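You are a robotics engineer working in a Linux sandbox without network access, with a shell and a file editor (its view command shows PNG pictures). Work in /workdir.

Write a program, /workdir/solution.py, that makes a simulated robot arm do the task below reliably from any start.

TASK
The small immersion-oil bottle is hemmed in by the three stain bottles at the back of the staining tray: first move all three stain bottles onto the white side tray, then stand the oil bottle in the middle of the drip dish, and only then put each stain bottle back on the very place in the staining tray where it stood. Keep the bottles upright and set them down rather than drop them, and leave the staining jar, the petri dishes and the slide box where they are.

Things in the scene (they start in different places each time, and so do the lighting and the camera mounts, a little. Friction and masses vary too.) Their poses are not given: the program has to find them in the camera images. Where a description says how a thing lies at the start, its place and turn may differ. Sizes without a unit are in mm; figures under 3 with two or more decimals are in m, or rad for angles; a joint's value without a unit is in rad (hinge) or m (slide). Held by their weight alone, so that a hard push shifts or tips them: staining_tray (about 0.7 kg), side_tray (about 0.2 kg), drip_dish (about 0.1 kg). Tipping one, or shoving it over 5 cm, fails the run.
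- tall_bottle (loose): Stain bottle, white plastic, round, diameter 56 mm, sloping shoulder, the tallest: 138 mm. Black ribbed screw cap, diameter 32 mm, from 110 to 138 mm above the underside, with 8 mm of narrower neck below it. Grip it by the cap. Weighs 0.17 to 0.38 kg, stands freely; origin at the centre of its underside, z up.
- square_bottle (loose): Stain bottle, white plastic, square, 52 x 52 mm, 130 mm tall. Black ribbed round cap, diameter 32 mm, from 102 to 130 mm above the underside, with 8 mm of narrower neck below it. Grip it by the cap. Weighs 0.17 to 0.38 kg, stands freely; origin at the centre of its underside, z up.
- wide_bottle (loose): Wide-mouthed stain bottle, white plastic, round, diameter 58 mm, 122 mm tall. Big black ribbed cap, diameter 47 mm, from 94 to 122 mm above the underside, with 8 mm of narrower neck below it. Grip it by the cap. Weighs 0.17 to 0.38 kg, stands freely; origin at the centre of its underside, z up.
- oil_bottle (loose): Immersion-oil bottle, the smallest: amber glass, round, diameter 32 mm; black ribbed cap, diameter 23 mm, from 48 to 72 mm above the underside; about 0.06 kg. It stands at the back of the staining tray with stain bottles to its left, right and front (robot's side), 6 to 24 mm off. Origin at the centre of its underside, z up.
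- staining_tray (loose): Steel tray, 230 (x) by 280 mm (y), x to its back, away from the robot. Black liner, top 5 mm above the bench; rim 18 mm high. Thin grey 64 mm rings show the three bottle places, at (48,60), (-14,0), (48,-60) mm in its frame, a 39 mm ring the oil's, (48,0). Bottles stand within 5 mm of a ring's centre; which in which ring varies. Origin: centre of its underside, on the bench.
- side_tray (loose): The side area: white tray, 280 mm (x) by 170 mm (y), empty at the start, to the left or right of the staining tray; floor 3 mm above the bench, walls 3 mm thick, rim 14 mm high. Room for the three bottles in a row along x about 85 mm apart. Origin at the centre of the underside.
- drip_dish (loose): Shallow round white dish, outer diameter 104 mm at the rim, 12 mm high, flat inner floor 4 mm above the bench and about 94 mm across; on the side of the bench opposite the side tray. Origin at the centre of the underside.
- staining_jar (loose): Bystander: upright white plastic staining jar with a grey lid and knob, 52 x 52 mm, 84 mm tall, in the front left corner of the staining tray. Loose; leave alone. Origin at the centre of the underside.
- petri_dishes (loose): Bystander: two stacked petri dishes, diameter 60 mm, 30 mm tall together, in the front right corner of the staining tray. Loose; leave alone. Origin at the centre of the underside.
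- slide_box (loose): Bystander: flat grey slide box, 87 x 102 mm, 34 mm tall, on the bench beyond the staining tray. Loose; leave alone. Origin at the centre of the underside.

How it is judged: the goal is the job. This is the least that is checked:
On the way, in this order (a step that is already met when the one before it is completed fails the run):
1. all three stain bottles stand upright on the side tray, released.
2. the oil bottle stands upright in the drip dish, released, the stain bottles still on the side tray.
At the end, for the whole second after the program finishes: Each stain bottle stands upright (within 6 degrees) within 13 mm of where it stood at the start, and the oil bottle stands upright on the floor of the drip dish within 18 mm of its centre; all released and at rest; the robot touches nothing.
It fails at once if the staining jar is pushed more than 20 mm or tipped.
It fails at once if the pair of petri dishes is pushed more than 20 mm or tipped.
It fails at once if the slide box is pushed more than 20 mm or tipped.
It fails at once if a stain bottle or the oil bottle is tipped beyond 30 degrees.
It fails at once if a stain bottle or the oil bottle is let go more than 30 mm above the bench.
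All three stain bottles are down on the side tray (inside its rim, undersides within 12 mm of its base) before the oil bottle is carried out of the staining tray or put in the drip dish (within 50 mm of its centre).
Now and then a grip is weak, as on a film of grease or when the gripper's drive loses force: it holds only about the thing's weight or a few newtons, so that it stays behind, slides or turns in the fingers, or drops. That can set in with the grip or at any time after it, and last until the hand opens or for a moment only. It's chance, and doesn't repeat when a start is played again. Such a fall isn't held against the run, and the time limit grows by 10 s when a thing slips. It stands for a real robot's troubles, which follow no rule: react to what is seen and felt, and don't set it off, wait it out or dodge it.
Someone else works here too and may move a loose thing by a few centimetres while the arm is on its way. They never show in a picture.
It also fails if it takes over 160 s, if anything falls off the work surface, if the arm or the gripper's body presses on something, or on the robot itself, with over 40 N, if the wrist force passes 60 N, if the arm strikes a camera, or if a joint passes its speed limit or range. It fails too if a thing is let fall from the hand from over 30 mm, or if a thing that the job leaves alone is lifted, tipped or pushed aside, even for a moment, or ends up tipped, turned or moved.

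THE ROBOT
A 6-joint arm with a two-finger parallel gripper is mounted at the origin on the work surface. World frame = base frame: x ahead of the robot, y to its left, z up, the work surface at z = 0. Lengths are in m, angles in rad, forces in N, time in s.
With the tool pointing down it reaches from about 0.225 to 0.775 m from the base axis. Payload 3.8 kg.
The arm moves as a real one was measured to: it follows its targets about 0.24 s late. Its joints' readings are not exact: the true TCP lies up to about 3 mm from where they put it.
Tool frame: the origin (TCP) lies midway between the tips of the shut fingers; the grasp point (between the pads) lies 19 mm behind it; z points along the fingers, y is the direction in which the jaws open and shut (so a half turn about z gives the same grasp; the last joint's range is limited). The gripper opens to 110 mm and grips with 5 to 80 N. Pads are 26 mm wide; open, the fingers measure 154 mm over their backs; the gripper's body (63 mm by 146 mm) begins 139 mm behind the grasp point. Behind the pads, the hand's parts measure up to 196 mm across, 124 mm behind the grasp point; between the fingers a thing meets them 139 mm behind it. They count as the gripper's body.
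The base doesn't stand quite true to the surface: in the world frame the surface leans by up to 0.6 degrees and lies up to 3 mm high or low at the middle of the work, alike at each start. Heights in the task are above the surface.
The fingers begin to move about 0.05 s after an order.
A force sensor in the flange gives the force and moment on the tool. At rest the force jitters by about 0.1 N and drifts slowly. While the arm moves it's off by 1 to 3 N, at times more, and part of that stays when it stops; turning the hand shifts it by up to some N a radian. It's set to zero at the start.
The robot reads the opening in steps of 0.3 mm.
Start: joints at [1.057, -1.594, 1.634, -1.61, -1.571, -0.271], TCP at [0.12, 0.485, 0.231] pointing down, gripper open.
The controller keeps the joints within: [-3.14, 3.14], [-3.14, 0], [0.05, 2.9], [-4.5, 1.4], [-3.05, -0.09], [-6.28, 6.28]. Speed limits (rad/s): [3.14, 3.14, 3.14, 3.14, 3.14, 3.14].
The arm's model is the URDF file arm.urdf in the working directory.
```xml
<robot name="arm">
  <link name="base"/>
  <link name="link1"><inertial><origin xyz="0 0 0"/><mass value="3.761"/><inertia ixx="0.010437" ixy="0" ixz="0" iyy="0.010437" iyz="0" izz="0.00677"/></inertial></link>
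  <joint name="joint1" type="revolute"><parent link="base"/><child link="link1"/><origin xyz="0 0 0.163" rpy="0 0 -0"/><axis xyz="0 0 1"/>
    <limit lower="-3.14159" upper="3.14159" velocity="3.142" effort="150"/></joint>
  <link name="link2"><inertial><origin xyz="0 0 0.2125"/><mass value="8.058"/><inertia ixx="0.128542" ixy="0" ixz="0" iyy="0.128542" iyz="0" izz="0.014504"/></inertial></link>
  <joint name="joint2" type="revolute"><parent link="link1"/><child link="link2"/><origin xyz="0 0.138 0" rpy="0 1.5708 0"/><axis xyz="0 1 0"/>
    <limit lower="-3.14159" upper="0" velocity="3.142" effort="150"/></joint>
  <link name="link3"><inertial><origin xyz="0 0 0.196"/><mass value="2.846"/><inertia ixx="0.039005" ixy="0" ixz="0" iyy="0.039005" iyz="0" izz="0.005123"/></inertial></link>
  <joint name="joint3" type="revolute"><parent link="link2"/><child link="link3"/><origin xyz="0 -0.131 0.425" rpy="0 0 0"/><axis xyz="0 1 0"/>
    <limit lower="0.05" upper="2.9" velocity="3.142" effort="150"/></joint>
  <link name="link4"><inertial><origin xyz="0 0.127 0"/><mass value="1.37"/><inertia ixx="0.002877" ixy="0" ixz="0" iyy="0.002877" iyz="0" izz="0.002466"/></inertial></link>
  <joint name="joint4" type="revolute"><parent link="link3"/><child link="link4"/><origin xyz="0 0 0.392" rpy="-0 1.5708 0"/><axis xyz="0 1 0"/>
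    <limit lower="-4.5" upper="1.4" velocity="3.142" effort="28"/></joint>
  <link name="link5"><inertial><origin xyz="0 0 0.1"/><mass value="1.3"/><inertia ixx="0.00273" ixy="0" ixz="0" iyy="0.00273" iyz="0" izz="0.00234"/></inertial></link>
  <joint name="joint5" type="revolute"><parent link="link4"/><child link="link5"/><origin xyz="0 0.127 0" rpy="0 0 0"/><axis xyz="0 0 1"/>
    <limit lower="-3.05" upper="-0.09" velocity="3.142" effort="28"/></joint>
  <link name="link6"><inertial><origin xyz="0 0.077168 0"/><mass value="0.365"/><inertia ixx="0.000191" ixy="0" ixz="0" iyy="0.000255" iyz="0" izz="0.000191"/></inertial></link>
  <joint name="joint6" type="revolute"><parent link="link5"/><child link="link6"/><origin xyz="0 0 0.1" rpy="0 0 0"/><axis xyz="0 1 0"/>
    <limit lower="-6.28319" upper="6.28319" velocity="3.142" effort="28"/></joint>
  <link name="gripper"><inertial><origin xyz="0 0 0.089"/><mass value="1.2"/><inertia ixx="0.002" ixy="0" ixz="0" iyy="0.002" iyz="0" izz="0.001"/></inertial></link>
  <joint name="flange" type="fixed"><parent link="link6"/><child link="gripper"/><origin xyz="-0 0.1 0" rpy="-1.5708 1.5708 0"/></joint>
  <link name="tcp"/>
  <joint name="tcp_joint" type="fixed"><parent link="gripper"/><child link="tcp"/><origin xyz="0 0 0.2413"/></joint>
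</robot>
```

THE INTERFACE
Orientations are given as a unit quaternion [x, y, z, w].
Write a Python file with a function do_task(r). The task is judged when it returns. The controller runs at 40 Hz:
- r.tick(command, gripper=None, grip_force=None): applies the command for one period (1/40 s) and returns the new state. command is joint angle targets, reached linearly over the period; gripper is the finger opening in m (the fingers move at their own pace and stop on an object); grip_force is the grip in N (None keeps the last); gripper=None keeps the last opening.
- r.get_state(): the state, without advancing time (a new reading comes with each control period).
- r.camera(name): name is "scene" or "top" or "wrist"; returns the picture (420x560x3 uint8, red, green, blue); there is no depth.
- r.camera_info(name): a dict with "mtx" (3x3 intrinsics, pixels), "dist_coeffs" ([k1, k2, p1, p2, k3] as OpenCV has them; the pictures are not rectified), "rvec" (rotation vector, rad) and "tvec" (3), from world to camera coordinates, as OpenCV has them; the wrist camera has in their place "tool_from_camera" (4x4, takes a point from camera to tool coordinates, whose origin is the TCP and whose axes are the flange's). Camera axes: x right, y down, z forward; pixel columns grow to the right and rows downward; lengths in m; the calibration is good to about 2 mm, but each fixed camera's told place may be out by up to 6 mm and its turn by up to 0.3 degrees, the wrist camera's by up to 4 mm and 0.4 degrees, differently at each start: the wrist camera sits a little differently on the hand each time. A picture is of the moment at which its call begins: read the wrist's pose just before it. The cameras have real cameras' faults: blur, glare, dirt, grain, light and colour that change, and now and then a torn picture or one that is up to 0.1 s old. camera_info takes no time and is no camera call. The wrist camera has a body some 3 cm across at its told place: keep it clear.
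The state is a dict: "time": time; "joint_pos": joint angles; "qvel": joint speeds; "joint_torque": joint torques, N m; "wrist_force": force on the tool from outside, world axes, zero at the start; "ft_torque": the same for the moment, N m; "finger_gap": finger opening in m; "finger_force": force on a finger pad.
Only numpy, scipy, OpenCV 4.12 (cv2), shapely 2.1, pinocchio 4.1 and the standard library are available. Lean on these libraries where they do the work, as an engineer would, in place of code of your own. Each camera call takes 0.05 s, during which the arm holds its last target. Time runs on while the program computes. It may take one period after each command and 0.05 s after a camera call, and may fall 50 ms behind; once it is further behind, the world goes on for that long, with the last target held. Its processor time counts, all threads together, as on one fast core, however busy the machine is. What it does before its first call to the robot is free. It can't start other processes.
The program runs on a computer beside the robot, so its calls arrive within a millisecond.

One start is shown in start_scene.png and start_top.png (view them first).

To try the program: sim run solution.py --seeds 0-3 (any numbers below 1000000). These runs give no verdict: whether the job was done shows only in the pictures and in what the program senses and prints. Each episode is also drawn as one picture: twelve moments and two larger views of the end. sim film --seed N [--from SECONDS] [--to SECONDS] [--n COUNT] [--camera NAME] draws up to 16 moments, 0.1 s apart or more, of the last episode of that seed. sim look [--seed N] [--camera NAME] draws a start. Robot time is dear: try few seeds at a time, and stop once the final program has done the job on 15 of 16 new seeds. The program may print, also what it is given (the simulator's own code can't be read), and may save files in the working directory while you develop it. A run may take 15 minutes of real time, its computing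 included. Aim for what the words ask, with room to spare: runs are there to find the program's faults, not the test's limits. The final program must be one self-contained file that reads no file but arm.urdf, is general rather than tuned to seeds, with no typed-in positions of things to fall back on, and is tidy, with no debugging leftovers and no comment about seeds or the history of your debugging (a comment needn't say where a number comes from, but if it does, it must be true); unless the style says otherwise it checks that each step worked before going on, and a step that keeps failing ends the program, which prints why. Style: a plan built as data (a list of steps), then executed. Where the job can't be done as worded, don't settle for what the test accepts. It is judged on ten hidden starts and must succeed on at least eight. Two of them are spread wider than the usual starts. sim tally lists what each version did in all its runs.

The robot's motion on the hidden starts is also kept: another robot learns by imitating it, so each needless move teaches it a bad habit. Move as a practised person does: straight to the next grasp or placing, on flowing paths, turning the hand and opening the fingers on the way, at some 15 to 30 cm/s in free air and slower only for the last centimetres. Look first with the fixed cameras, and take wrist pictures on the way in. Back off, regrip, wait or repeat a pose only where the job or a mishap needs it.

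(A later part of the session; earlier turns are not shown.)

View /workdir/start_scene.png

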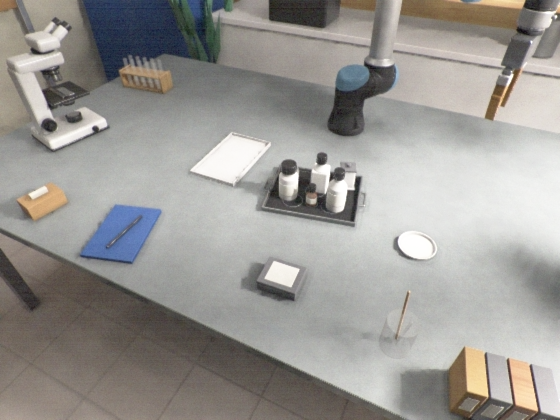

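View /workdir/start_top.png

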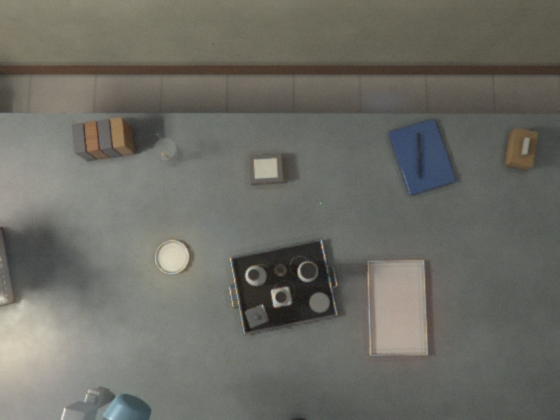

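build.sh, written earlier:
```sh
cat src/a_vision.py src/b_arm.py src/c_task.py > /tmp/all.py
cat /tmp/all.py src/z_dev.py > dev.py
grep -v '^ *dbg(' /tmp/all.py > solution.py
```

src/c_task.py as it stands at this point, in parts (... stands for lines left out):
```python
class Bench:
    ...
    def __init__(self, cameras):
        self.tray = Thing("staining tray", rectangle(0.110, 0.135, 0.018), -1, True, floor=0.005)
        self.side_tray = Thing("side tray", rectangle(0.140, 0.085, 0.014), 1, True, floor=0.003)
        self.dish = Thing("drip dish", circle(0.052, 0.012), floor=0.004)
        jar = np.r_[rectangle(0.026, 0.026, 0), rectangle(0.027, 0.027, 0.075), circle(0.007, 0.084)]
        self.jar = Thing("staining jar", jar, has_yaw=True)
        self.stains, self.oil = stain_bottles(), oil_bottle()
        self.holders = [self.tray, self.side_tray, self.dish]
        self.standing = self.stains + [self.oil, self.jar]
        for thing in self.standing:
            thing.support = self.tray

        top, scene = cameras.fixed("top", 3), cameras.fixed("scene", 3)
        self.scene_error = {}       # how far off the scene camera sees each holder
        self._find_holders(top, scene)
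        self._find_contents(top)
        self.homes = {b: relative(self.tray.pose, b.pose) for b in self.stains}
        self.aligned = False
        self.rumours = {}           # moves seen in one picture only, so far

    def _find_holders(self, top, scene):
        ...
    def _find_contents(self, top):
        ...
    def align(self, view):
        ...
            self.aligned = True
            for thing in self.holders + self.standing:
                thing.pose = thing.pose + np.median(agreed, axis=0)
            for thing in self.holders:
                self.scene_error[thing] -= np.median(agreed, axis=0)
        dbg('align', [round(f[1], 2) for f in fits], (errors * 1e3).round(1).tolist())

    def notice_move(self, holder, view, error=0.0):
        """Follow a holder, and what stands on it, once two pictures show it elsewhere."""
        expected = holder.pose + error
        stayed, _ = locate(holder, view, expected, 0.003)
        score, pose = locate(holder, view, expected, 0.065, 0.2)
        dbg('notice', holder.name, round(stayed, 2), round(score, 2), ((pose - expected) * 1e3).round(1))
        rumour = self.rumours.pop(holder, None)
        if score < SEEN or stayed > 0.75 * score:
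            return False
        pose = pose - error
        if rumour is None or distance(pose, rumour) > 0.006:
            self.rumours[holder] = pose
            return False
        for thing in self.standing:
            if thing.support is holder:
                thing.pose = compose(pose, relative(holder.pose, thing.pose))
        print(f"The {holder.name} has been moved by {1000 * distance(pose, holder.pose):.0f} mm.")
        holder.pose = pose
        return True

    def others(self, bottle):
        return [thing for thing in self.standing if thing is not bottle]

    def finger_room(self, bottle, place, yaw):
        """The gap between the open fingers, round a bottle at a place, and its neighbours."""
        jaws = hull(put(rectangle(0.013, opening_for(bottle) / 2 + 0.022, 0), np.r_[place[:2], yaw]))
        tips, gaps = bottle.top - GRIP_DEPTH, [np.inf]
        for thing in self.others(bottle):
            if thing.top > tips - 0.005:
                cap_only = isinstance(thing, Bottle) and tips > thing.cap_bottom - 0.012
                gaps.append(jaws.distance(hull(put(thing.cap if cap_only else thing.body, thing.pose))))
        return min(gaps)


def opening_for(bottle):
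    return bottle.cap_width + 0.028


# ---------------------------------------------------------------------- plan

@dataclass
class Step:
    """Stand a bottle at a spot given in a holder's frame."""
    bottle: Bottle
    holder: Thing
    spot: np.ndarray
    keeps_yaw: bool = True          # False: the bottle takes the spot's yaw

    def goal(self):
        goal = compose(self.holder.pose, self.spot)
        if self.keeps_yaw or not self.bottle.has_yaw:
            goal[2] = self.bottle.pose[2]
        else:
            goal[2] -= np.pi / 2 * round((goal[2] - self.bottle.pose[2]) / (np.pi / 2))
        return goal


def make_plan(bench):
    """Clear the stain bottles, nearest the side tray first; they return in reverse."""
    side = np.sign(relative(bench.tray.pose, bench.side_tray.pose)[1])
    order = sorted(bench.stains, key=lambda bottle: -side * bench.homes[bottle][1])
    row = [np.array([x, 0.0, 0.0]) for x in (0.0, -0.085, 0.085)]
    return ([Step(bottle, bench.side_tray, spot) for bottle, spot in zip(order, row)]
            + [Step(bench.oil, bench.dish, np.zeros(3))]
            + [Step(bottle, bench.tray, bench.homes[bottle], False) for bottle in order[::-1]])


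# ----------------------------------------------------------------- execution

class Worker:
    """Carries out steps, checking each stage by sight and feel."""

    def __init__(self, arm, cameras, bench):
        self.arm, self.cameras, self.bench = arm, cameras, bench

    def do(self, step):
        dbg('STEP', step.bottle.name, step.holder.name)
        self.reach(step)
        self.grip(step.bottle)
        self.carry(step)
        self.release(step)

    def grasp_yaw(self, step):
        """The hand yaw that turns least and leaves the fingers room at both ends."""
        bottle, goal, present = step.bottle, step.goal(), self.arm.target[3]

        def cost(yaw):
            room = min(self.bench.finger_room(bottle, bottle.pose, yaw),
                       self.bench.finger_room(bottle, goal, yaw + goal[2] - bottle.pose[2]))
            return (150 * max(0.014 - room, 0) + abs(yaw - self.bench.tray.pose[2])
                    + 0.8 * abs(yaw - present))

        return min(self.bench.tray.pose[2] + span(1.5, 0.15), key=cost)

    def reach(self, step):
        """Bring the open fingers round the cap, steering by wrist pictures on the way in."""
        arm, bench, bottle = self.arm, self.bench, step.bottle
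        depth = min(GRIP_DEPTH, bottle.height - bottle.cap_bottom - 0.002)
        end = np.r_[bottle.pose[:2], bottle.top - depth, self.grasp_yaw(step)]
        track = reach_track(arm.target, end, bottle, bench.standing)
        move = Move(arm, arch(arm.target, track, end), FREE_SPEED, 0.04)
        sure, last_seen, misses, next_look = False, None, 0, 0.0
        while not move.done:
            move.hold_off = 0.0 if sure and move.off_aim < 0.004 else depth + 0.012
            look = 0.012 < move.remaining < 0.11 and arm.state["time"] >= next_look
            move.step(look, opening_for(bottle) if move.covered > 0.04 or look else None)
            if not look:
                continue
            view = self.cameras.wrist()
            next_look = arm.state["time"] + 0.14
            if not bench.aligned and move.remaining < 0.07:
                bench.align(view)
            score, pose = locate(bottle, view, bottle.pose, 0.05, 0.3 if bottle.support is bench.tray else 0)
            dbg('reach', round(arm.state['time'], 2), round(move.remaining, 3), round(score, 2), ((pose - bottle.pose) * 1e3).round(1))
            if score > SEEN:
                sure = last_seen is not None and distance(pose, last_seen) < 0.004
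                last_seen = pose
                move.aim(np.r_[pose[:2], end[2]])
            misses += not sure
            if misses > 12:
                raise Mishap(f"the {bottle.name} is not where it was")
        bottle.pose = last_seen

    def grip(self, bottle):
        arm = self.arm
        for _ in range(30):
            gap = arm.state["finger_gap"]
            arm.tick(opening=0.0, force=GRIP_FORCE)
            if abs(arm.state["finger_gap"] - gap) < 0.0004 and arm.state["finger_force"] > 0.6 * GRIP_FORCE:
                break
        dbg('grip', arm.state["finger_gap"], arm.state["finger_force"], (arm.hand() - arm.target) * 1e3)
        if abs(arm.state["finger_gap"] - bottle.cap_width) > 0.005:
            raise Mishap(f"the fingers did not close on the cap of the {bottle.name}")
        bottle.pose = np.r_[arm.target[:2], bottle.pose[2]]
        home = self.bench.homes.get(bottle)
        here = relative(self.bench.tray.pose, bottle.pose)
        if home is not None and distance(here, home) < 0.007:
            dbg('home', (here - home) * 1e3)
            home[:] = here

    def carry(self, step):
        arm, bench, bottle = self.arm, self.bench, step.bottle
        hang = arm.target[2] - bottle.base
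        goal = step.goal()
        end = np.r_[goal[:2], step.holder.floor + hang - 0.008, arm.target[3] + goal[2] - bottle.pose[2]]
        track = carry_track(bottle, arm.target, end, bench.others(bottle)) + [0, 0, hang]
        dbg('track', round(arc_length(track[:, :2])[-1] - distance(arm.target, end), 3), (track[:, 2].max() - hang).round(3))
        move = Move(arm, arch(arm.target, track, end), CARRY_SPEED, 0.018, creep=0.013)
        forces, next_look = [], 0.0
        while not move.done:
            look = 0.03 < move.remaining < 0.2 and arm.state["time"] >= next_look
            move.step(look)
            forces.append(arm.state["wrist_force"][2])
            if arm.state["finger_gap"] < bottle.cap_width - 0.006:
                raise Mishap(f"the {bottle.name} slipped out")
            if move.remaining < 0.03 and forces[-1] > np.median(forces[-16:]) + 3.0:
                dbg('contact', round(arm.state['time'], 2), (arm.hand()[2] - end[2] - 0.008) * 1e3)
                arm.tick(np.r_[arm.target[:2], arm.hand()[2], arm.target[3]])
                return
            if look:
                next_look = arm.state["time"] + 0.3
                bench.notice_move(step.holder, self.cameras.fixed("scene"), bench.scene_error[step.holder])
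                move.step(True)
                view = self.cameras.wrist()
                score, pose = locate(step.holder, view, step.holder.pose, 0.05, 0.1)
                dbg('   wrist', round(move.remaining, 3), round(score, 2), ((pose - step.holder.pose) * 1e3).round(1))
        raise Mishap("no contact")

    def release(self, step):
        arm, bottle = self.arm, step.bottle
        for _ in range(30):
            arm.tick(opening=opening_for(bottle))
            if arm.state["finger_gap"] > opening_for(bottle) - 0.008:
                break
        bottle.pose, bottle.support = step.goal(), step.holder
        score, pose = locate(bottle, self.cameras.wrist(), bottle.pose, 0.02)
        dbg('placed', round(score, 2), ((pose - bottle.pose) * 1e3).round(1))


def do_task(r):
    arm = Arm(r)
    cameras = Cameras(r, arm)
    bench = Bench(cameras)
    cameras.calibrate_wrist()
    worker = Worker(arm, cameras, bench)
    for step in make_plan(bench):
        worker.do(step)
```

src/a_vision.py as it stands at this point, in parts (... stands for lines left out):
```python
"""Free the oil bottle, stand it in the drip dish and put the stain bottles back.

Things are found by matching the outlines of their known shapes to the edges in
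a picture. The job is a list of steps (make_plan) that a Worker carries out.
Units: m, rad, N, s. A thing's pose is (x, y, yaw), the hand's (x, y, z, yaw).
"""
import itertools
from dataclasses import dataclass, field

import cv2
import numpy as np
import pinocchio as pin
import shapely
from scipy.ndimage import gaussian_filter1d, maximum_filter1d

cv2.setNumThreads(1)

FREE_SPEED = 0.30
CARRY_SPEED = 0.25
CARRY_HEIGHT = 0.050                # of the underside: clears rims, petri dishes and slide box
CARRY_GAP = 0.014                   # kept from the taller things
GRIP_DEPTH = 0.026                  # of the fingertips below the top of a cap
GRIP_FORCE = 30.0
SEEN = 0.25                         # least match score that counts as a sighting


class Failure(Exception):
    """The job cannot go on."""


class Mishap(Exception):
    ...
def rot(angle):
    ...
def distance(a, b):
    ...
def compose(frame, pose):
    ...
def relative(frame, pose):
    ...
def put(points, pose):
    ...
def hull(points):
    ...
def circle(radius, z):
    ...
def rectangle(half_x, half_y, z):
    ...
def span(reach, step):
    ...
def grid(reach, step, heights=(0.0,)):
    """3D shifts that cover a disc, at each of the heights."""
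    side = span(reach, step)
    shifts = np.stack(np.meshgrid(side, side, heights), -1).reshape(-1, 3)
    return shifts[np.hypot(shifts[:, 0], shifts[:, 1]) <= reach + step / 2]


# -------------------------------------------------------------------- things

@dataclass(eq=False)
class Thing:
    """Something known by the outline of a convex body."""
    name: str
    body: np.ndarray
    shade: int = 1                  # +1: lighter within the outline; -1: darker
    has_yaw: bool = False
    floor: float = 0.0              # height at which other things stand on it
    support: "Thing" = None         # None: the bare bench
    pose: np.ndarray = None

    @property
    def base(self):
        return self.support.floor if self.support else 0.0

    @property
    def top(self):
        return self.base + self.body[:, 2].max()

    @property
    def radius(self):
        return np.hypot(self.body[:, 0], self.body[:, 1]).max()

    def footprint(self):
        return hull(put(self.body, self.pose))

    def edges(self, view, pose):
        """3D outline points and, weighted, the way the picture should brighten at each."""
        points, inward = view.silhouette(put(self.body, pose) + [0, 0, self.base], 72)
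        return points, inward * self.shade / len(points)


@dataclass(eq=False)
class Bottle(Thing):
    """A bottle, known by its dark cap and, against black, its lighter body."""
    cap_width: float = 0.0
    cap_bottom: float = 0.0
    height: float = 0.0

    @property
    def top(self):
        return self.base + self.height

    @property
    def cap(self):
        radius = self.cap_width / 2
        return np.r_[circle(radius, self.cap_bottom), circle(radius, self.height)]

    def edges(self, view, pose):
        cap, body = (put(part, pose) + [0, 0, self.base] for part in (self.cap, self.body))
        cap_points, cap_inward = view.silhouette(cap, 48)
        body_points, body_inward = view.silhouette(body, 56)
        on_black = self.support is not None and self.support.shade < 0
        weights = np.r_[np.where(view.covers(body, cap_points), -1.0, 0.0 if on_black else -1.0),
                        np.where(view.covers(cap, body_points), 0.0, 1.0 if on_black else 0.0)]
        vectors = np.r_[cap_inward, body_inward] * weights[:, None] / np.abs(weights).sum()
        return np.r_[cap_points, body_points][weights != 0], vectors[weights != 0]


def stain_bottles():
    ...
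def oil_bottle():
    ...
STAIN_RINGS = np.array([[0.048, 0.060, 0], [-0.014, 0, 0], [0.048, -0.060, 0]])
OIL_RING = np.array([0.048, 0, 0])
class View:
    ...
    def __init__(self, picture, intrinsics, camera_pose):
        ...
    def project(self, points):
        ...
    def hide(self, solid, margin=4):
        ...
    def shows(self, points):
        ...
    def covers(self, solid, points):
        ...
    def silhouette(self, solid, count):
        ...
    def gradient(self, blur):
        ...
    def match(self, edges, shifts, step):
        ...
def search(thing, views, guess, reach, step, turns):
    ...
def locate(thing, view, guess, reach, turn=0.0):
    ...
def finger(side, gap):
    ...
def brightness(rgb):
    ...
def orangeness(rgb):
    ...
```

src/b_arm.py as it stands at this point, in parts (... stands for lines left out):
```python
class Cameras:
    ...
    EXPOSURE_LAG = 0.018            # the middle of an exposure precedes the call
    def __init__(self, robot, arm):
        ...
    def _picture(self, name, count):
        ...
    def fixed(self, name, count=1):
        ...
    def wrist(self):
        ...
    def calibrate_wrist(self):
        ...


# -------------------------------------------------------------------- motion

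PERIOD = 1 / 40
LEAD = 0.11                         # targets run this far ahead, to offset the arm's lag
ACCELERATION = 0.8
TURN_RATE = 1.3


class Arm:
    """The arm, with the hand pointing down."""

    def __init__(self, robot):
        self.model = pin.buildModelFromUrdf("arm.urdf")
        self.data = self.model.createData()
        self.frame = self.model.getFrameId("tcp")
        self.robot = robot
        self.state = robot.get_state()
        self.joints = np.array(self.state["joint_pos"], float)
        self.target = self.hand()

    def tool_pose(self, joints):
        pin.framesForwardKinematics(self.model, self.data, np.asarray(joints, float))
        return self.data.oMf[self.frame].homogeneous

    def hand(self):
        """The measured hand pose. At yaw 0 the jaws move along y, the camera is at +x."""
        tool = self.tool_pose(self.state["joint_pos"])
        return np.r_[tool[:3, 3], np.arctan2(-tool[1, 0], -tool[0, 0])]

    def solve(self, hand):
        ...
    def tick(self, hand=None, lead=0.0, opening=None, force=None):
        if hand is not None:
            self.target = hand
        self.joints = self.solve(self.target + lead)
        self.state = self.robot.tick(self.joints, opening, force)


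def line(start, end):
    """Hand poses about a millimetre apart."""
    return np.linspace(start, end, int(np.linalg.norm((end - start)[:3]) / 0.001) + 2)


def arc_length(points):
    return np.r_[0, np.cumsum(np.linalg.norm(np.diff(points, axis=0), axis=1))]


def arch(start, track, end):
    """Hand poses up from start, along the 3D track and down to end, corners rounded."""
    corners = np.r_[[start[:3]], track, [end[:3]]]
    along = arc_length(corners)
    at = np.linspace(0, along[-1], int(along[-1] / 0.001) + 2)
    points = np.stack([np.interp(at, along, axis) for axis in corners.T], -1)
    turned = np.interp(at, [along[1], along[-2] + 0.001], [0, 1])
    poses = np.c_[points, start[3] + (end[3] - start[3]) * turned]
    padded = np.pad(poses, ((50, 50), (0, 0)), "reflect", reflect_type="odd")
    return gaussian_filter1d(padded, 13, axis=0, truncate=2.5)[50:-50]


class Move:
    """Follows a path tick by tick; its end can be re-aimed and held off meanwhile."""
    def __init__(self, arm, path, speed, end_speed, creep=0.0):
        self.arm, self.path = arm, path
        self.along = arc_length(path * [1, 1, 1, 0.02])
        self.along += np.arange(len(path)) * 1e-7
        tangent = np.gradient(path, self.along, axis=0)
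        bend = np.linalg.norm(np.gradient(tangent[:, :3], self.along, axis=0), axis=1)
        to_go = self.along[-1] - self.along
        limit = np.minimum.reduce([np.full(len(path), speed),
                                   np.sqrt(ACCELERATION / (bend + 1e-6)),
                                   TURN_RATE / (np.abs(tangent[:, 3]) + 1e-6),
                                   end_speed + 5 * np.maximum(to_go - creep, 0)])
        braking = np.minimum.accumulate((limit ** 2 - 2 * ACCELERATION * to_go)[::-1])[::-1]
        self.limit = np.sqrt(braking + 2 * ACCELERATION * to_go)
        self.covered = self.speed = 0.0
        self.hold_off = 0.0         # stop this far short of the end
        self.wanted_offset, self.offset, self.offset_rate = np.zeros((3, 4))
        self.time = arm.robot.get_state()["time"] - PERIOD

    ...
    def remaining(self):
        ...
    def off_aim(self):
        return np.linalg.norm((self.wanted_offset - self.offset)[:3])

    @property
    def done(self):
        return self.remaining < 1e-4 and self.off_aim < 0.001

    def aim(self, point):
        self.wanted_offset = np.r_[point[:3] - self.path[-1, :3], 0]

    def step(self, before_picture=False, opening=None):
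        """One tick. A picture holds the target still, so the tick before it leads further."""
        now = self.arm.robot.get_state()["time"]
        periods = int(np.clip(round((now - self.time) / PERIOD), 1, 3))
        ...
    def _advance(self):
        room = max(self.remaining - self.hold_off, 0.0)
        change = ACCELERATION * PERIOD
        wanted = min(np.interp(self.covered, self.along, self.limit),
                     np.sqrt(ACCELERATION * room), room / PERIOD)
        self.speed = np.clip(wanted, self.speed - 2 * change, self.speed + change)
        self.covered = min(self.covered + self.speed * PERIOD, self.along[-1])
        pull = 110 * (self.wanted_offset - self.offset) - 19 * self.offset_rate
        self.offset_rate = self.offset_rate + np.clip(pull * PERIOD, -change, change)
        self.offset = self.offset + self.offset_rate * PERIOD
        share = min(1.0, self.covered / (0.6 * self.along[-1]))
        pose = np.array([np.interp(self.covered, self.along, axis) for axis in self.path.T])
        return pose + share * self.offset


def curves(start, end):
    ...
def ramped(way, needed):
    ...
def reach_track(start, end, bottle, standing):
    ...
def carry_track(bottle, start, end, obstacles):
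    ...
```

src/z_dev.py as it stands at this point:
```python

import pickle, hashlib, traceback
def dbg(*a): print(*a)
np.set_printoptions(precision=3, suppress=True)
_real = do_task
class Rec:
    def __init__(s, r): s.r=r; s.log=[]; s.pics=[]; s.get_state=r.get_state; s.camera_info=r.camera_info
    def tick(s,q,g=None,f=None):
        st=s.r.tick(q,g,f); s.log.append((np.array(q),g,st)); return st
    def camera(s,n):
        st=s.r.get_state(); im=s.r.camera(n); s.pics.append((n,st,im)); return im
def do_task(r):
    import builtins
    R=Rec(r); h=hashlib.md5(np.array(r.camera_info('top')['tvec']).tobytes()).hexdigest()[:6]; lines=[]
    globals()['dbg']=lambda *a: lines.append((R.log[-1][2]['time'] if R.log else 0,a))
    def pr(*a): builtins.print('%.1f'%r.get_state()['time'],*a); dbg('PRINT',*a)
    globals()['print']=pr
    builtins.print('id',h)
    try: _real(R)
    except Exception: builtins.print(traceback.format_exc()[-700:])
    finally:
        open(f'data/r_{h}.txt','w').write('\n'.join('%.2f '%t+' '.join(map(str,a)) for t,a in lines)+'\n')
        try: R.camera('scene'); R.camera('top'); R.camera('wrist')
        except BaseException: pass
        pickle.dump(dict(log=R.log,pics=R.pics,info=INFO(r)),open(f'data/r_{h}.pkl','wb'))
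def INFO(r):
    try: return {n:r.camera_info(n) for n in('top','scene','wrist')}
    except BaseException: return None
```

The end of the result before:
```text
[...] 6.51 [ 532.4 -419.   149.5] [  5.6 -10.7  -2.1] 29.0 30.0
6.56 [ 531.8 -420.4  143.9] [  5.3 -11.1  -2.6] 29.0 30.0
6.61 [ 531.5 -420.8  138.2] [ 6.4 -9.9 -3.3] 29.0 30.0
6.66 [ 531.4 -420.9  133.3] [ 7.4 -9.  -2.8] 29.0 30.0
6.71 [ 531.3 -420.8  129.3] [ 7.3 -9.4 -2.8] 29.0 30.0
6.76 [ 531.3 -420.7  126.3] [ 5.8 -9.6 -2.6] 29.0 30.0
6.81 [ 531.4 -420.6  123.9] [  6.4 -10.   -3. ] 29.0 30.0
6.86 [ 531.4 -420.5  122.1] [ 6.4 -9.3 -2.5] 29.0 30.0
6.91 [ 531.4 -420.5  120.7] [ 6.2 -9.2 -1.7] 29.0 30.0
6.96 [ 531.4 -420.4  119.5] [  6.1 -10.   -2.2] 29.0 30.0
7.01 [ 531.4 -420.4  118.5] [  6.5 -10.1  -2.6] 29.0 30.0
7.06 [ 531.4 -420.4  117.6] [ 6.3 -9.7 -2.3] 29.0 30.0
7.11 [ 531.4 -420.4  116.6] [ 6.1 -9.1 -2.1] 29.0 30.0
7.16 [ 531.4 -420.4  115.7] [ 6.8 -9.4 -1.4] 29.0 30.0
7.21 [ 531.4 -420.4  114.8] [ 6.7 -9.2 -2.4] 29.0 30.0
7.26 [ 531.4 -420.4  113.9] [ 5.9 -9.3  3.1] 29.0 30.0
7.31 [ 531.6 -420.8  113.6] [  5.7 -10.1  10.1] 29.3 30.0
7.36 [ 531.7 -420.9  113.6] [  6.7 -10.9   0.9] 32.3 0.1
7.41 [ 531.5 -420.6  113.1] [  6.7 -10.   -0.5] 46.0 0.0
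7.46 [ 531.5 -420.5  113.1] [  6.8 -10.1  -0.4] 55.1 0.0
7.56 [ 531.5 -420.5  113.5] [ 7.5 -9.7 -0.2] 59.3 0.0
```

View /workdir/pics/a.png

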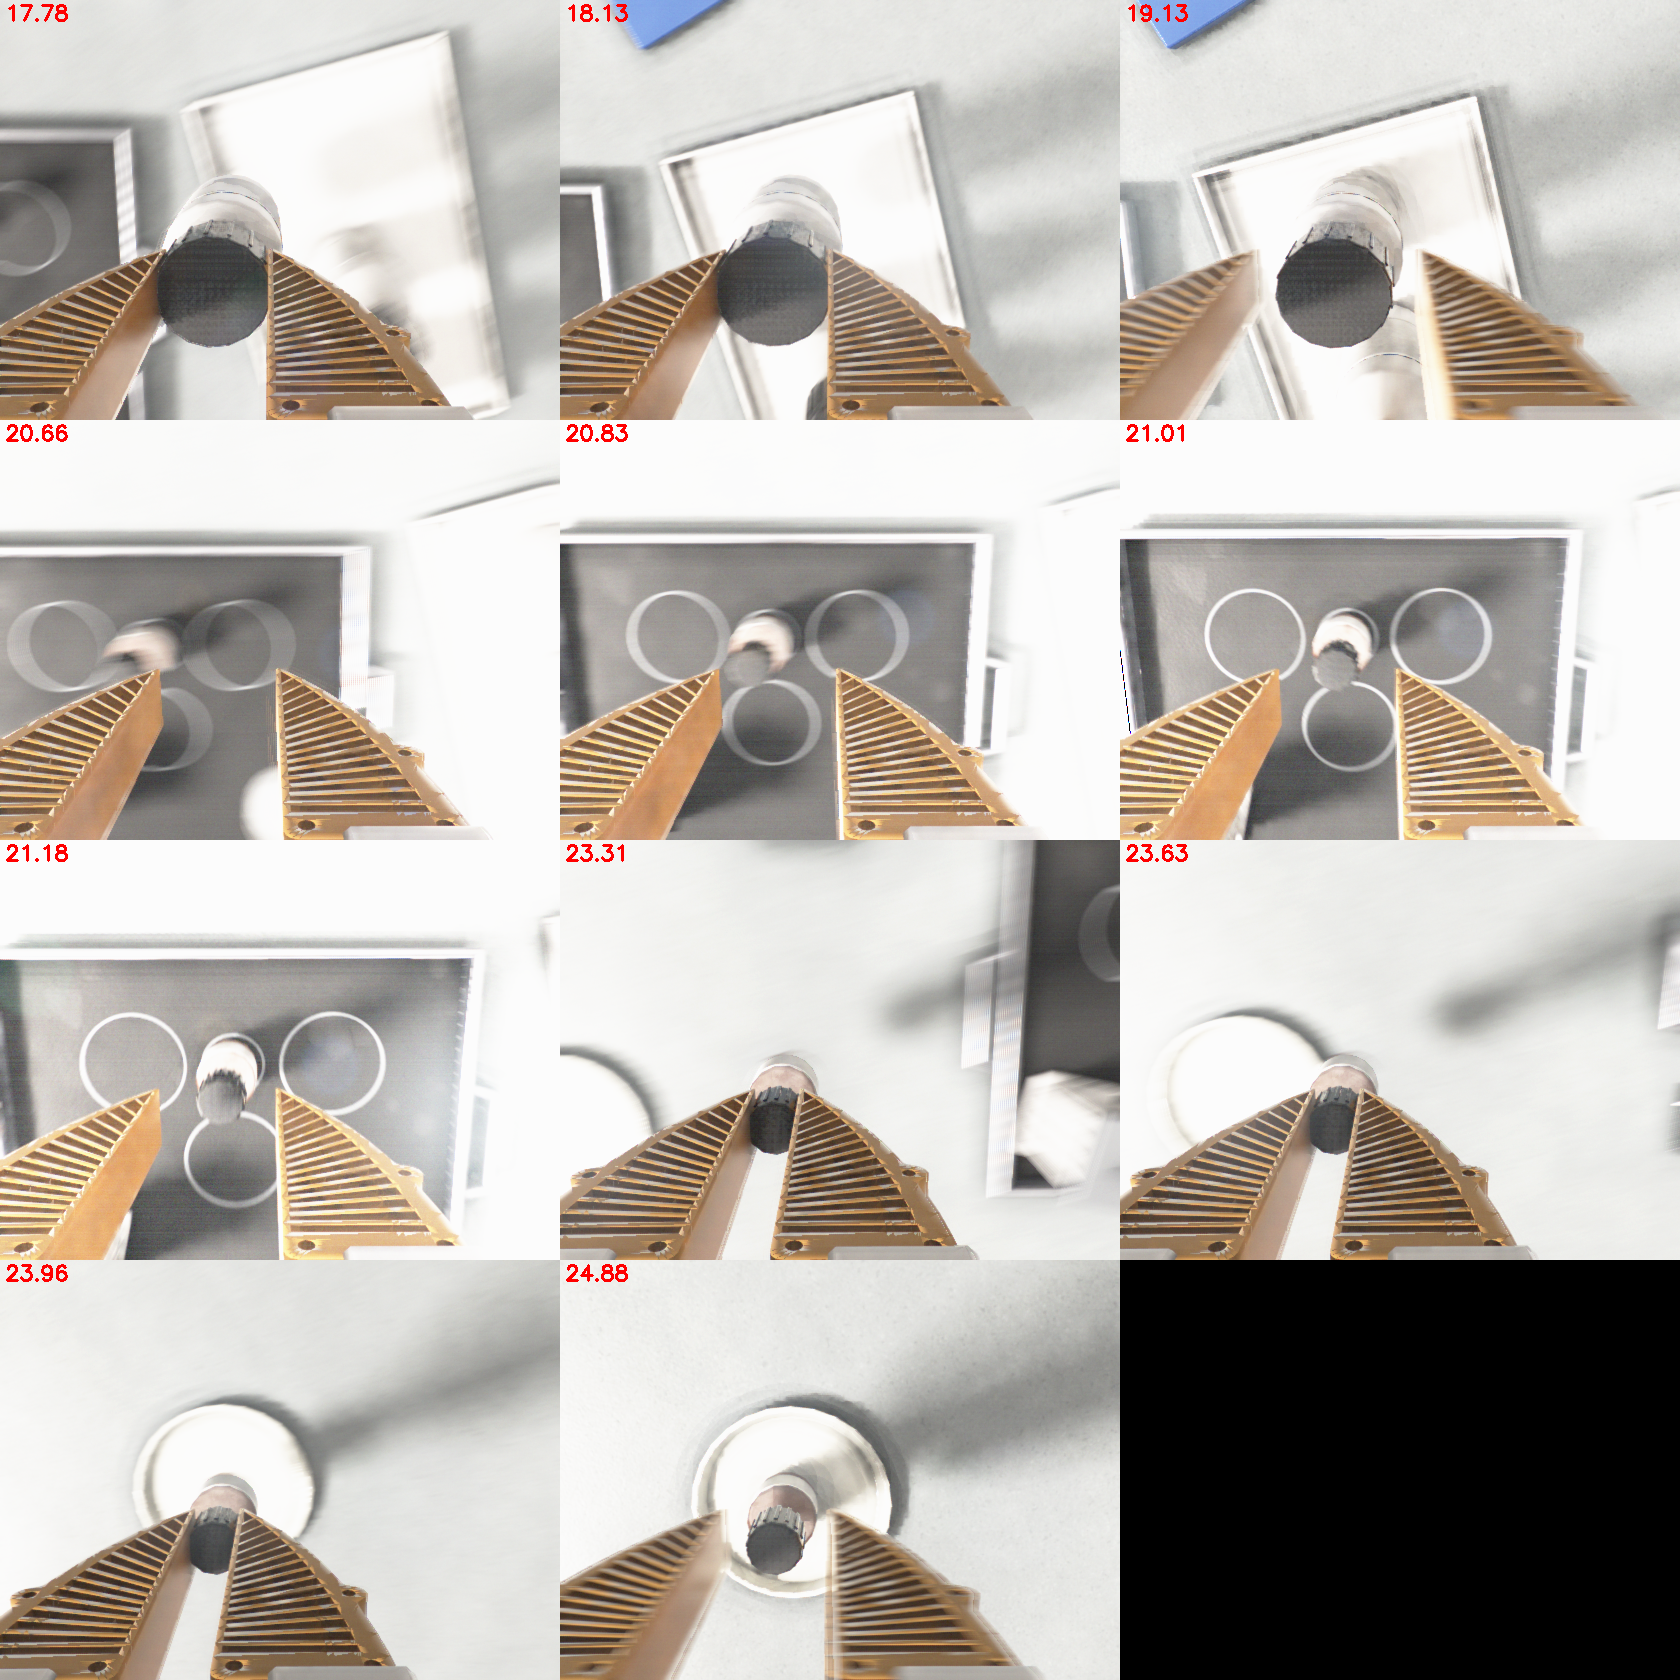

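```bash
cd /workdir; python3 - <<'E'
s=open('src/c_task.py').read()
s=s[:s.index('# ---------------------------------------------------------------------- plan')]
s=s.replace("stayed, _ = locate(holder, view, expected, 0.003)","stayed, _ = locate(holder, view, expected, 0.003)")
s=s.replace('''    def others(self, bottle):''','''    def find_again(self, bottle, view, reach):
        """Look for a bottle upright on anything near its last known place."""
        for thing in self.others(bottle):
            view.hide(put(thing.body, thing.pose))
            if isinstance(thing, Bottle):
                view.hide(put(thing.cap, thing.pose) + [0, 0, thing.base], margin=8)
        fits = []
        for shift in grid(reach, 0.05):
            for support in (self.tray, None):
                _, pose = locate(replace(bottle, support=support), view, bottle.pose + shift, 0.036,
                                 np.pi / 4 if support else 0.0)
                under = next((holder for holder in self.holders
                              if shapely.contains_xy(holder.footprint(), *pose[:2])), None)
                fits.append((*locate(replace(bottle, support=under), view, pose, 0.003), under))
        score, pose, support = max(fits, key=lambda fit: fit[0])
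        dbg('again', round(score, 2), pose - bottle.pose, support and support.name)
        if score > SEEN:
            bottle.pose, bottle.support = pose, support
        return score > SEEN

    def others(self, bottle):''')
s+='''# ---------------------------------------------------------------------- plan

@dataclass
class Step:
    """Stand a bottle, to within a tolerance, at a spot given in a holder's frame."""
    bottle: Bottle
    holder: Thing
    spot: np.ndarray
    tolerance: float
    restores_yaw: bool = False

    def __str__(self):
        return f"{self.bottle.name} to the {self.holder.name}"

    def goal(self):
        goal, yaw = compose(self.holder.pose, self.spot), self.bottle.pose[2]
        if self.restores_yaw and self.bottle.has_yaw:
            yaw += (goal[2] - yaw + np.pi / 4) % (np.pi / 2) - np.pi / 4
        return np.r_[goal[:2], yaw]

    def error(self):
        return distance(self.bottle.pose, self.goal())


def make_plan(bench):
    """Clear the stain bottles, nearest the side tray first; they return in reverse."""
    side = np.sign(relative(bench.tray.pose, bench.side_tray.pose)[1])
    order = sorted(bench.stains, key=lambda bottle: -side * bench.homes[bottle][1])
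    row = [np.array([x, 0.0, 0.0]) for x in (0.0, -0.085, 0.085)]
    return ([Step(bottle, bench.side_tray, spot, 0.015) for bottle, spot in zip(order, row)]
            + [Step(bench.oil, bench.dish, np.zeros(3), 0.012)]
            + [Step(bottle, bench.tray, bench.homes[bottle], 0.008, restores_yaw=True)
               for bottle in reversed(order)])


# ----------------------------------------------------------------- execution

class Worker:
    """Carries out steps, checking each stage by sight and feel."""

    def __init__(self, arm, cameras, bench):
        self.arm, self.cameras, self.bench = arm, cameras, bench

    def do(self, step):
        for _ in range(ATTEMPTS):
            try:
                self.reach(step)
                self.grip(step.bottle)
                self.carry(step)
                self.release(step)
                print(f"Done: {step}, {1000 * step.error():.0f} mm off.")
                return
            except Mishap as mishap:
                print(f"Mishap: {mishap}.")
                self.recover(step.bottle)
        raise Failure(f"'{step}' went wrong {ATTEMPTS} times")

    def grasp_yaw(self, step):
        """The hand yaw that turns least and leaves the fingers room at both ends."""
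        bottle, goal, square_on = step.bottle, step.goal(), self.bench.tray.pose[2]

        def cost(yaw):
            room = min(self.bench.finger_room(bottle, bottle.pose, yaw),
                       self.bench.finger_room(bottle, goal, yaw + goal[2] - bottle.pose[2]))
            return (150 * max(0.014 - room, 0) + abs(yaw - square_on)
                    + 0.8 * abs(yaw - self.arm.target[3]))

        return min(square_on + span(1.5, 0.15), key=cost)

    def reach(self, step):
        """Bring the open fingers round the cap, steering by wrist pictures on the way in."""
        arm, bench, bottle = self.arm, self.bench, step.bottle
        end = np.r_[bottle.pose[:2], bottle.top - bottle.grip_depth, self.grasp_yaw(step)]
        track = reach_track(arm.target, end, bottle, bench.standing)
        move = Move(arm, arch(arm.target, track, end), FREE_SPEED, 0.04)
        sure, last_seen, doubts, next_look = False, None, 0, 0.0
        while not move.done:
            move.hold_off = 0.0 if sure and move.off_aim < 0.005 else bottle.grip_depth + 0.012
            look = 0.012 < move.remaining < 0.1 and arm.time >= next_look
            move.step(look, bottle.opening if move.covered > 0.04 or look else None)
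            if arm.knocked():
                arm.recoil()
                raise Mishap(f"the hand met something on its way to the {bottle.name}")
            if not look:
                continue
            view = self.cameras.wrist()
            next_look = arm.time + 0.11
            if not bench.aligned and move.remaining < 0.07:
                bench.align(view)
            score, pose = locate(bottle, view, bottle.pose, 0.05, 0.3 * bottle.on_black)
            dbg('reach', round(move.remaining, 3), round(score, 2), ((pose - bottle.pose) * 1e3).round(1))
            if score > SEEN and all(distance(pose, t.pose) > 0.03 for t in bench.others(bottle)):
                agrees = last_seen is not None and distance(pose, last_seen) < 0.005
                if agrees and bench.aligned:
                    moved, bottle.pose = distance(pose, bottle.pose), pose
                    if moved > 0.01:
                        print(f"The {bottle.name} has been moved by {1000 * moved:.0f} mm.")
                        end[3] = end[3] if move.remaining < 0.035 else self.grasp_yaw(step)
                if agrees or distance(pose, bottle.pose) < 0.015 and not sure:
                    move.aim(np.r_[pose[:2], end[2:]])
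                sure, last_seen = agrees and bench.aligned, pose
            doubts += not sure
            if doubts > 10:
                raise Mishap(f"the {bottle.name} is not where it was")

    def grip(self, bottle):
        arm = self.arm
        for _ in range(20):
            gap = arm.gap
            arm.tick(opening=0.0, force=GRIP_FORCE)
            if abs(arm.gap - gap) < 0.0004 and arm.state["finger_force"] > GRIP_FORCE / 2:
                break
        else:
            raise Mishap(f"the fingers do not press on the {bottle.name}")
        dbg('grip', arm.state["finger_gap"], arm.state["finger_force"], arm.target)
        if abs(arm.gap - bottle.cap_width) > 0.006:
            raise Mishap(f"the fingers missed the cap of the {bottle.name}")
        bottle.pose = np.r_[arm.target[:2], bottle.pose[2]]
        self.bench.refine_home(bottle)

    def depth_in_hand(self, bottle, view):
        """How far the top of the held cap looks to be above the fingertips, or None."""
        cap = bottle.cap + view.tool[:3, 3] + [0, 0, bottle.grip_depth - bottle.height]
        points, inward = view.silhouette(cap, 72)
        shown = view.shows(points)
        shifts = grid(0, 1, np.arange(-0.035, 0.015, 0.001))
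        scores = view.match((points[shown], -inward[shown] / shown.sum()), shifts, 0.002)
        dbg('inhand', scores.max().round(2), shifts[scores.argmax(), 2].round(3))
        return bottle.grip_depth + shifts[scores.argmax(), 2] if scores.max() > SEEN / 2 else None

    def carry(self, step):
        """Take the held bottle to its goal and lower it until it is felt to stand."""
        arm, bottle = self.arm, step.bottle
        hold = Hold(arm.gap, arm.target[2] - bottle.base, bottle.pose[2] - arm.target[3],
                    self.depth_in_hand(bottle, self.cameras.wrist()))
        for _ in range(ATTEMPTS):
            if self.set_down(step, hold):
                return
            print(f"The {bottle.name} did not come down on the {step.holder.name}; lifting it again.")
        raise Failure(f"the {bottle.name} cannot be set down on the {step.holder.name}")

    def set_down(self, step, hold):
        """One carrying move. True if it ends with the bottle on the holder's floor."""
        arm, bench, bottle, holder = self.arm, self.bench, step.bottle, step.holder

        def end():
            goal = step.goal()
            return np.r_[goal[:2], holder.floor + hold.hang - OVERTRAVEL, goal[2] - hold.yaw]

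        track = carry_track(bottle, arm.target, end(), bench.others(bottle)) + [0, 0, hold.hang]
        dbg('track', round(arc_length(track[:, :2])[-1] - distance(arm.target, end()), 3), (track[:, 2].max() - hold.hang).round(3))
        move = Move(arm, arch(arm.target, track, end()), CARRY_SPEED, 0.018, OVERTRAVEL + 0.004)
        next_look, grip_checked = 0.0, False
        while not move.done:
            unsettled = holder in bench.rumours or move.off_aim > 0.004
            move.hold_off = OVERTRAVEL + 0.025 if unsettled else 0.0
            check_grip = not grip_checked and move.remaining < OVERTRAVEL + 0.04
            look = not check_grip and arm.time >= next_look and (0.03 < move.remaining < 0.2 or unsettled)
            move.step(look or check_grip)
            hand = arm.hand()
            bottle.pose = np.r_[hand[:2], hand[3] + hold.yaw]
            if arm.gap < hold.gap - 0.005:
                arm.halt()
                raise Mishap(f"the {bottle.name} slipped out of the fingers")
            landed = move.remaining < OVERTRAVEL + 0.025 and arm.extra_force()[2] > TOUCH_FORCE
            if landed and move.remaining < OVERTRAVEL + 0.007:
                dbg('contact', (hand[2] - end()[2] - OVERTRAVEL) * 1e3)
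                arm.halt()
                return True
            if arm.knocked():
                arm.recoil()
                return False
            if check_grip:
                grip_checked = True
                hold.follow_slide(self.depth_in_hand(bottle, self.cameras.wrist()))
            elif look:
                bench.notice_move(holder, self.cameras.fixed("scene"), bench.scene_error[holder])
                next_look = arm.time + (0.1 if holder in bench.rumours else 0.25)
            move.aim(end())
        return False

    def release(self, step):
        """Let go, and see that the bottle stands where it should."""
        bottle = step.bottle
        self.arm.open(bottle.opening)
        bottle.support = step.holder
        for _ in range(3):
            view = self.cameras.wrist()
            score, pose = locate(bottle, view, bottle.pose, 0.02)
            dbg('placed', round(score, 2), ((pose - bottle.pose) * 1e3).round(1), [(round(a, 2), ((b - step.holder.pose) * 1e3).round(1)) for a, b in [locate(step.holder, view, step.holder.pose, 0.03)]])
            if score > SEEN and distance(pose, step.goal()) < step.tolerance:
                bottle.pose = pose
                return
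        raise Mishap(f"the {bottle.name} does not stand where it was put")

    def rise(self, height):
        arm = self.arm
        if height > arm.target[2] + 0.002:
            end = np.r_[arm.target[:2], height, arm.target[3]]
            move = Move(arm, line(arm.target, end), FREE_SPEED, 0.05)
            while not move.done:
                move.step()
        for _ in range(6):
            arm.tick()

    def recover(self, bottle):
        """Open the hand, draw back far enough to see, and find the bottle."""
        self.arm.open(bottle.opening)
        for height, reach in ((bottle.top + 0.05, 0.05), (0.24, 0.1), (0.3, 0.15)):
            self.rise(height)
            if self.bench.find_again(bottle, self.cameras.wrist(), reach):
                return
        raise Failure(f"the {bottle.name} is not to be seen standing upright")


@dataclass
class Hold:
    """How a bottle sits in the hand."""
    gap: float
    hang: float                     # of its underside below the fingertips
    yaw: float
    seen_depth: float

    def follow_slide(self, seen_depth):
        if None not in (seen_depth, self.seen_depth) and self.seen_depth - seen_depth > 0.0035:
            print(f"The bottle has slid {1000 * (self.seen_depth - seen_depth):.0f} mm in the fingers.")
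            self.hang += self.seen_depth - seen_depth
            self.seen_depth = seen_depth


def survey(cameras):
    for _ in range(ATTEMPTS):
        try:
            return Bench(cameras)
        except Mishap as mishap:
            print(f"Looking again: {mishap}.")
    raise Failure("the things cannot be found with the fixed cameras")


def do_task(r):
    arm = Arm(r)
    cameras = Cameras(r, arm)
    try:
        cameras.calibrate_wrist()
        bench = survey(cameras)
        worker = Worker(arm, cameras, bench)
        for step in make_plan(bench):
            worker.do(step)
        worker.rise(max(bottle.top for bottle in bench.stains) + 0.04)
    except Failure as failure:
        print(f"Stopped: {failure}.")
'''
s=s.replace('''def opening_for(bottle):
    return bottle.cap_width + 0.028


''','').replace("opening_for(bottle)","bottle.opening").replace("bottle.top - GRIP_DEPTH","bottle.top - bottle.grip_depth")
s=s.replace('''    def notice_move(''','''    def refine_home(self, bottle):
        """The first grip tells a home best, unless the bottle has been moved since the start."""
        if bottle in self.untouched:
            self.untouched.remove(bottle)
            here = relative(self.tray.pose, bottle.pose)
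            dbg('home', (here - self.homes[bottle]) * 1e3)
            if distance(here, self.homes[bottle]) < 0.007:
                self.homes[bottle][:] = here

    def notice_move(''').replace('''        self.aligned = False
''','''        self.untouched = set(self.stains)
        self.aligned = False
''')
open('src/c_task.py','w').write(s)

s=open('src/a_vision.py').read()
s=s.replace("from dataclasses import dataclass, field","from collections import deque\nfrom dataclasses import dataclass, replace").replace(", maximum_filter1d","")
s=s.replace('''GRIP_DEPTH = 0.026                  # of the fingertips below the top of a cap
GRIP_FORCE = 30.0
''','''OVERTRAVEL = 0.010                  # a floor is felt for down to this far below its told height
GRIP_FORCE = 25.0
TOUCH_FORCE = 3.0
KNOCK_FORCE = 9.0
ATTEMPTS = 4
''')
s=s.replace('''    @property
    def cap(self):''','''    @property
    def grip_depth(self):
        """How far the fingertips reach down the cap."""
        return self.height - self.cap_bottom - 0.002

    @property
    def opening(self):
        return self.cap_width + 0.028

    @property
    def on_black(self):
        return self.support is not None and self.support.shade < 0

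    @property
    def cap(self):''').replace('''        on_black = self.support is not None and self.support.shade < 0
''','''        on_black = self.on_black
''')
open('src/a_vision.py','w').write(s)

s=open('src/b_arm.py').read()
s=s.replace('''        self.target = self.hand()

''','''        self.target = self.hand()
        self.forces = deque([self.state["wrist_force"]], maxlen=16)

    @property
    def time(self):
        return self.state["time"]

    @property
    def gap(self):
        return self.state["finger_gap"]

''',1)
s=s.replace('''self.joints, opening, force)
''','''self.joints, opening, force)
        self.forces.append(self.state["wrist_force"])

    def extra_force(self):
        """The force on the hand beyond that of the last moments, which is mostly drift."""
        return self.forces[-1] - np.median(self.forces, axis=0)

    def knocked(self):
        return np.linalg.norm(self.extra_force()) > KNOCK_FORCE

    def halt(self):
        self.tick(self.hand())

    def recoil(self):
        """Back away from what the hand has just run into."""
        hand, push = self.hand(), self.extra_force()
        for _ in range(10):
            self.tick(hand + np.r_[0.008 * push / np.linalg.norm(push), 0])

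    def open(self, opening):
        for _ in range(30):
            self.tick(opening=opening)
            if self.gap > opening - 0.008:
                break
        self.forces.extend([self.forces[-1]] * self.forces.maxlen)
''')
s=s.replace('''    def aim(self, point):
        self.wanted_offset = np.r_[point[:3] - self.path[-1, :3], 0]''','''    def aim(self, end):
        self.wanted_offset = end - self.path[-1]''')
s=s.replace("np.linalg.norm((self.wanted_offset - self.offset)[:3])","np.linalg.norm((self.wanted_offset - self.offset) * LEVER)").replace("path * [1, 1, 1, 0.02]","path * LEVER").replace("np.clip(pull * PERIOD, -change, change)","np.clip(pull, -change / LEVER, change / LEVER)")
s=s.replace('''        pull = 110 * (self.wanted_offset - self.offset) - 19 * self.offset_rate
''','''        rate = np.clip(7 * (self.wanted_offset - self.offset), -AIM_RATE, AIM_RATE)
        pull = rate - self.offset_rate
''')
s=s.replace("TURN_RATE = 1.3\n","TURN_RATE = 1.3\nAIM_RATE = np.array([0.12, 0.12, 0.12, TURN_RATE])\nLEVER = np.array([1, 1, 1, 0.04])   # weighs a turn of the hand against a shift\n")
open('src/b_arm.py','w').write(s)

s=open('src/z_dev.py').read()
s=s.replace("    try: _real(R)\n","    try: _real(R); audit(R)\n")
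s+='''
_B=Bench.__init__; KEEP={}
def _init(s,c):
    _B(s,c); KEEP.update(b=s,c=c,p={t:t.pose.copy() for t in s.holders+s.standing})
Bench.__init__=_init
def audit(R):
    b,c=KEEP['b'],KEEP['c']; a=c.arm; R.camera('wrist'); R.camera('scene')
    m=Move(a,line(a.target,np.r_[.24,a.target[1]*.3-.1,.3,a.target[3]]),.45,.2)
    while not m.done: m.step()
    v=c.fixed('top',3); o=[]; P={}
    for t,p in KEEP['p'].items():
        if t is b.oil: p=P[b.dish]
        if t is b.oil: t=Thing('oil',np.r_[t.body,t.cap],-1,support=b.dish)
        sc,P[t]=locate(t,v,p,.03 if t in b.standing else .06,.2); o.append('%s %.0f'%(t.name[:4]+t.name[-3:],distance(P[t],p)*1e3)+('' if sc>.3 else '?'))
    print('AUDIT',', '.join(o))
'''
open('src/z_dev.py','w').write(s)
E
sh build.sh; sim run dev.py --seeds 1-6
```

```text
seed 1: stopped at 50.96 s: the program stopped with an error, or used up its computing time (50.96 s, 0.51 s of it while the program computed)
  peaks (forces smoothed over 0.04 s; joint_speed as a share of its limit): {'wrist_N': 14.67, 'joint_speed': 0.32}
  printed:
    Traceback (most recent call last):
      File "/workdir/dev.py", line 981, in do_task
        pickle.dump(dict(log=R.log,pics=R.pics,info=INFO(r)),open(f'data/r_{h}.pkl','wb'))
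        ~~~~~~~~~~~^^^^^^^^^^^^^^^^^^^^^^^^^^^^^^^^^^^^^^^^^^^^^^^^^^^^^^^^^^^^^^^^^^^^^^^
    OSError: [Errno 27] File too large
    id 22485b
    6.5 The bottle has slid 6 mm in the fingers.
    7.9 Done: wide bottle to the side tray, 2 mm off.
    13.3 The bottle has slid 6 mm in the fingers.
    14.8 Done: tall bottle to the side tray, 2 mm off.
    22.0 Done: square bottle to the side tray, 1 mm off.
    26.7 The bottle has slid 4 mm in the fingers.
    27.9 Done: oil bottle to the drip dish, 2 mm off.
    35.5 Done: square bottle to the staining tray, 0 mm off.
    42.0 Done: tall bottle to the staining tray, 0 mm off.
    47.9 Done: wide bottle to the staining tray, 1 mm off.
    50.8 AUDIT stairay 0, sideray 0, dripish 0, talltle 1, squatle 1, widetle 1, oiloil 2, staijar 0
seed 2: ran (21.65 s, 0.57 s of it while the program computed)
  peaks (forces smoothed over 0.04 s; joint_speed as a share of its limit): {'wrist_N': 12.6, 'joint_speed': 0.3}; upsets: ['side_tray was moved 19 mm at 5.7 s']
  printed:
    id fb31b2
    6.2 The side tray has been moved by 18 mm.
    7.4 Done: tall bottle to the side tray, 3 mm off.
    11.9 The bottle has slid 10 mm in the fingers.
    13.2 The wide bottle did not come down on the side tray; lifting it again.
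    14.9 The wide bottle did not come down on the side tray; lifting it again.
    16.7 The wide bottle did not come down on the side tray; lifting it again.
    18.4 The wide bottle did not come down on the side tray; lifting it again.
    18.4 Stopped: the wide bottle cannot be set down on the side tray.
    20.1 AUDIT stairay 0, sideray 19, dripish 0, talltle 21, squatle 0, widetle 9?, oiloil 56?, staijar 0
seed 3: ran (23.33 s, 0.46 s of it while the program computed)
  peaks (forces smoothed over 0.04 s; joint_speed as a share of its limit): {'wrist_N': 15.83, 'joint_speed': 0.32}; upsets: ['side_tray was moved 25 mm at 2.0 s']
  printed:
    id 250730
    5.7 The side tray has been moved by 25 mm.
    6.3 The bottle has slid 8 mm in the fingers.
    7.8 Done: wide bottle to the side tray, 4 mm off.
    13.4 The bottle has slid 11 mm in the fingers.
    14.8 The square bottle did not come down on the side tray; lifting it again.
    16.5 The square bottle did not come down on the side tray; lifting it again.
    18.3 The square bottle did not come down on the side tray; lifting it again.
    20.0 The square bottle did not come down on the side tray; lifting it again.
    20.0 Stopped: the square bottle cannot be set down on the side tray.
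    21.9 AUDIT stairay 0, sideray 25, dripish 0, talltle 0, squatle 24?, widetle 8, oiloil 56?, staijar 0
seed 4: ran (23.01 s, 0.51 s of it while the program computed)
  peaks (forces smoothed over 0.04 s; joint_speed as a share of its limit): {'wrist_N': 12.81, 'joint_speed': 0.31}
  printed:
    id 24880a
    6.6 The bottle has slid 7 mm in the fingers.
    8.0 Done: wide bottle to the side tray, 3 mm off.
    13.0 The bottle has slid 15 mm in the fingers.
    14.4 The tall bottle did not come down on the side tray; lifting it again.
    16.1 The tall bottle did not come down on the side tray; lifting it again.
    17.9 The tall bottle did not come down on the side tray; lifting it again.
    19.6 The tall bottle did not come down on the side tray; lifting it again.
    19.6 Stopped: the tall bottle cannot be set down on the side tray.
    21.6 AUDIT stairay 0, sideray 1, dripish 0, talltle 9?, squatle 0, widetle 25, oiloil 55?, staijar 0
seed 5: ran (18.44 s, 0.54 s of it while the program computed)
  peaks (forces smoothed over 0.04 s; joint_speed as a share of its limit): {'wrist_N': 16.54, 'joint_speed': 0.35}
  printed:
    id eaf2d5
    6.9 Done: tall bottle to the side tray, 2 mm off.
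    11.5 The bottle has slid 9 mm in the fingers.
    12.9 The square bottle did not come down on the side tray; lifting it again.
    13.2 The square bottle did not come down on the side tray; lifting it again.
    14.9 The square bottle did not come down on the side tray; lifting it again.
    15.2 The square bottle did not come down on the side tray; lifting it again.
    15.2 Stopped: the square bottle cannot be set down on the side tray.
    16.9 AUDIT stairay 0, sideray 0, dripish 0, talltle 29?, squatle 29?, widetle 0, oiloil 53?, staijar 0
seed 6: ran (21.48 s, 0.43 s of it while the program computed)
  peaks (forces smoothed over 0.04 s; joint_speed as a share of its limit): {'wrist_N': 15.06, 'joint_speed': 0.26}
  printed:
    id 67a8a1
    6.9 Done: square bottle to the side tray, 3 mm off.
    11.8 The bottle has slid 20 mm in the fingers.
    13.2 The wide bottle did not come down on the side tray; lifting it again.
    15.0 The wide bottle did not come down on the side tray; lifting it again.
    16.7 The wide bottle did not come down on the side tray; lifting it again.
    18.5 The wide bottle did not come down on the side tray; lifting it again.
    18.5 Stopped: the wide bottle cannot be set down on the side tray.
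    20.0 AUDIT stairay 1, sideray 1, dripish 0, talltle 0, squatle 20?, widetle 1?, oiloil 58?, staijar 1
seed 1 drawn, picture: /workdir/pics/film_30_1.png
seed 2 drawn, picture: /workdir/pics/film_30_2.png
seed 3 drawn, picture: /workdir/pics/film_30_3.png
seed 4 drawn, picture: /workdir/pics/film_30_4.png
seed 5 drawn, picture: /workdir/pics/film_30_5.png
seed 6 drawn, picture: /workdir/pics/film_30_6.png
6 run
```

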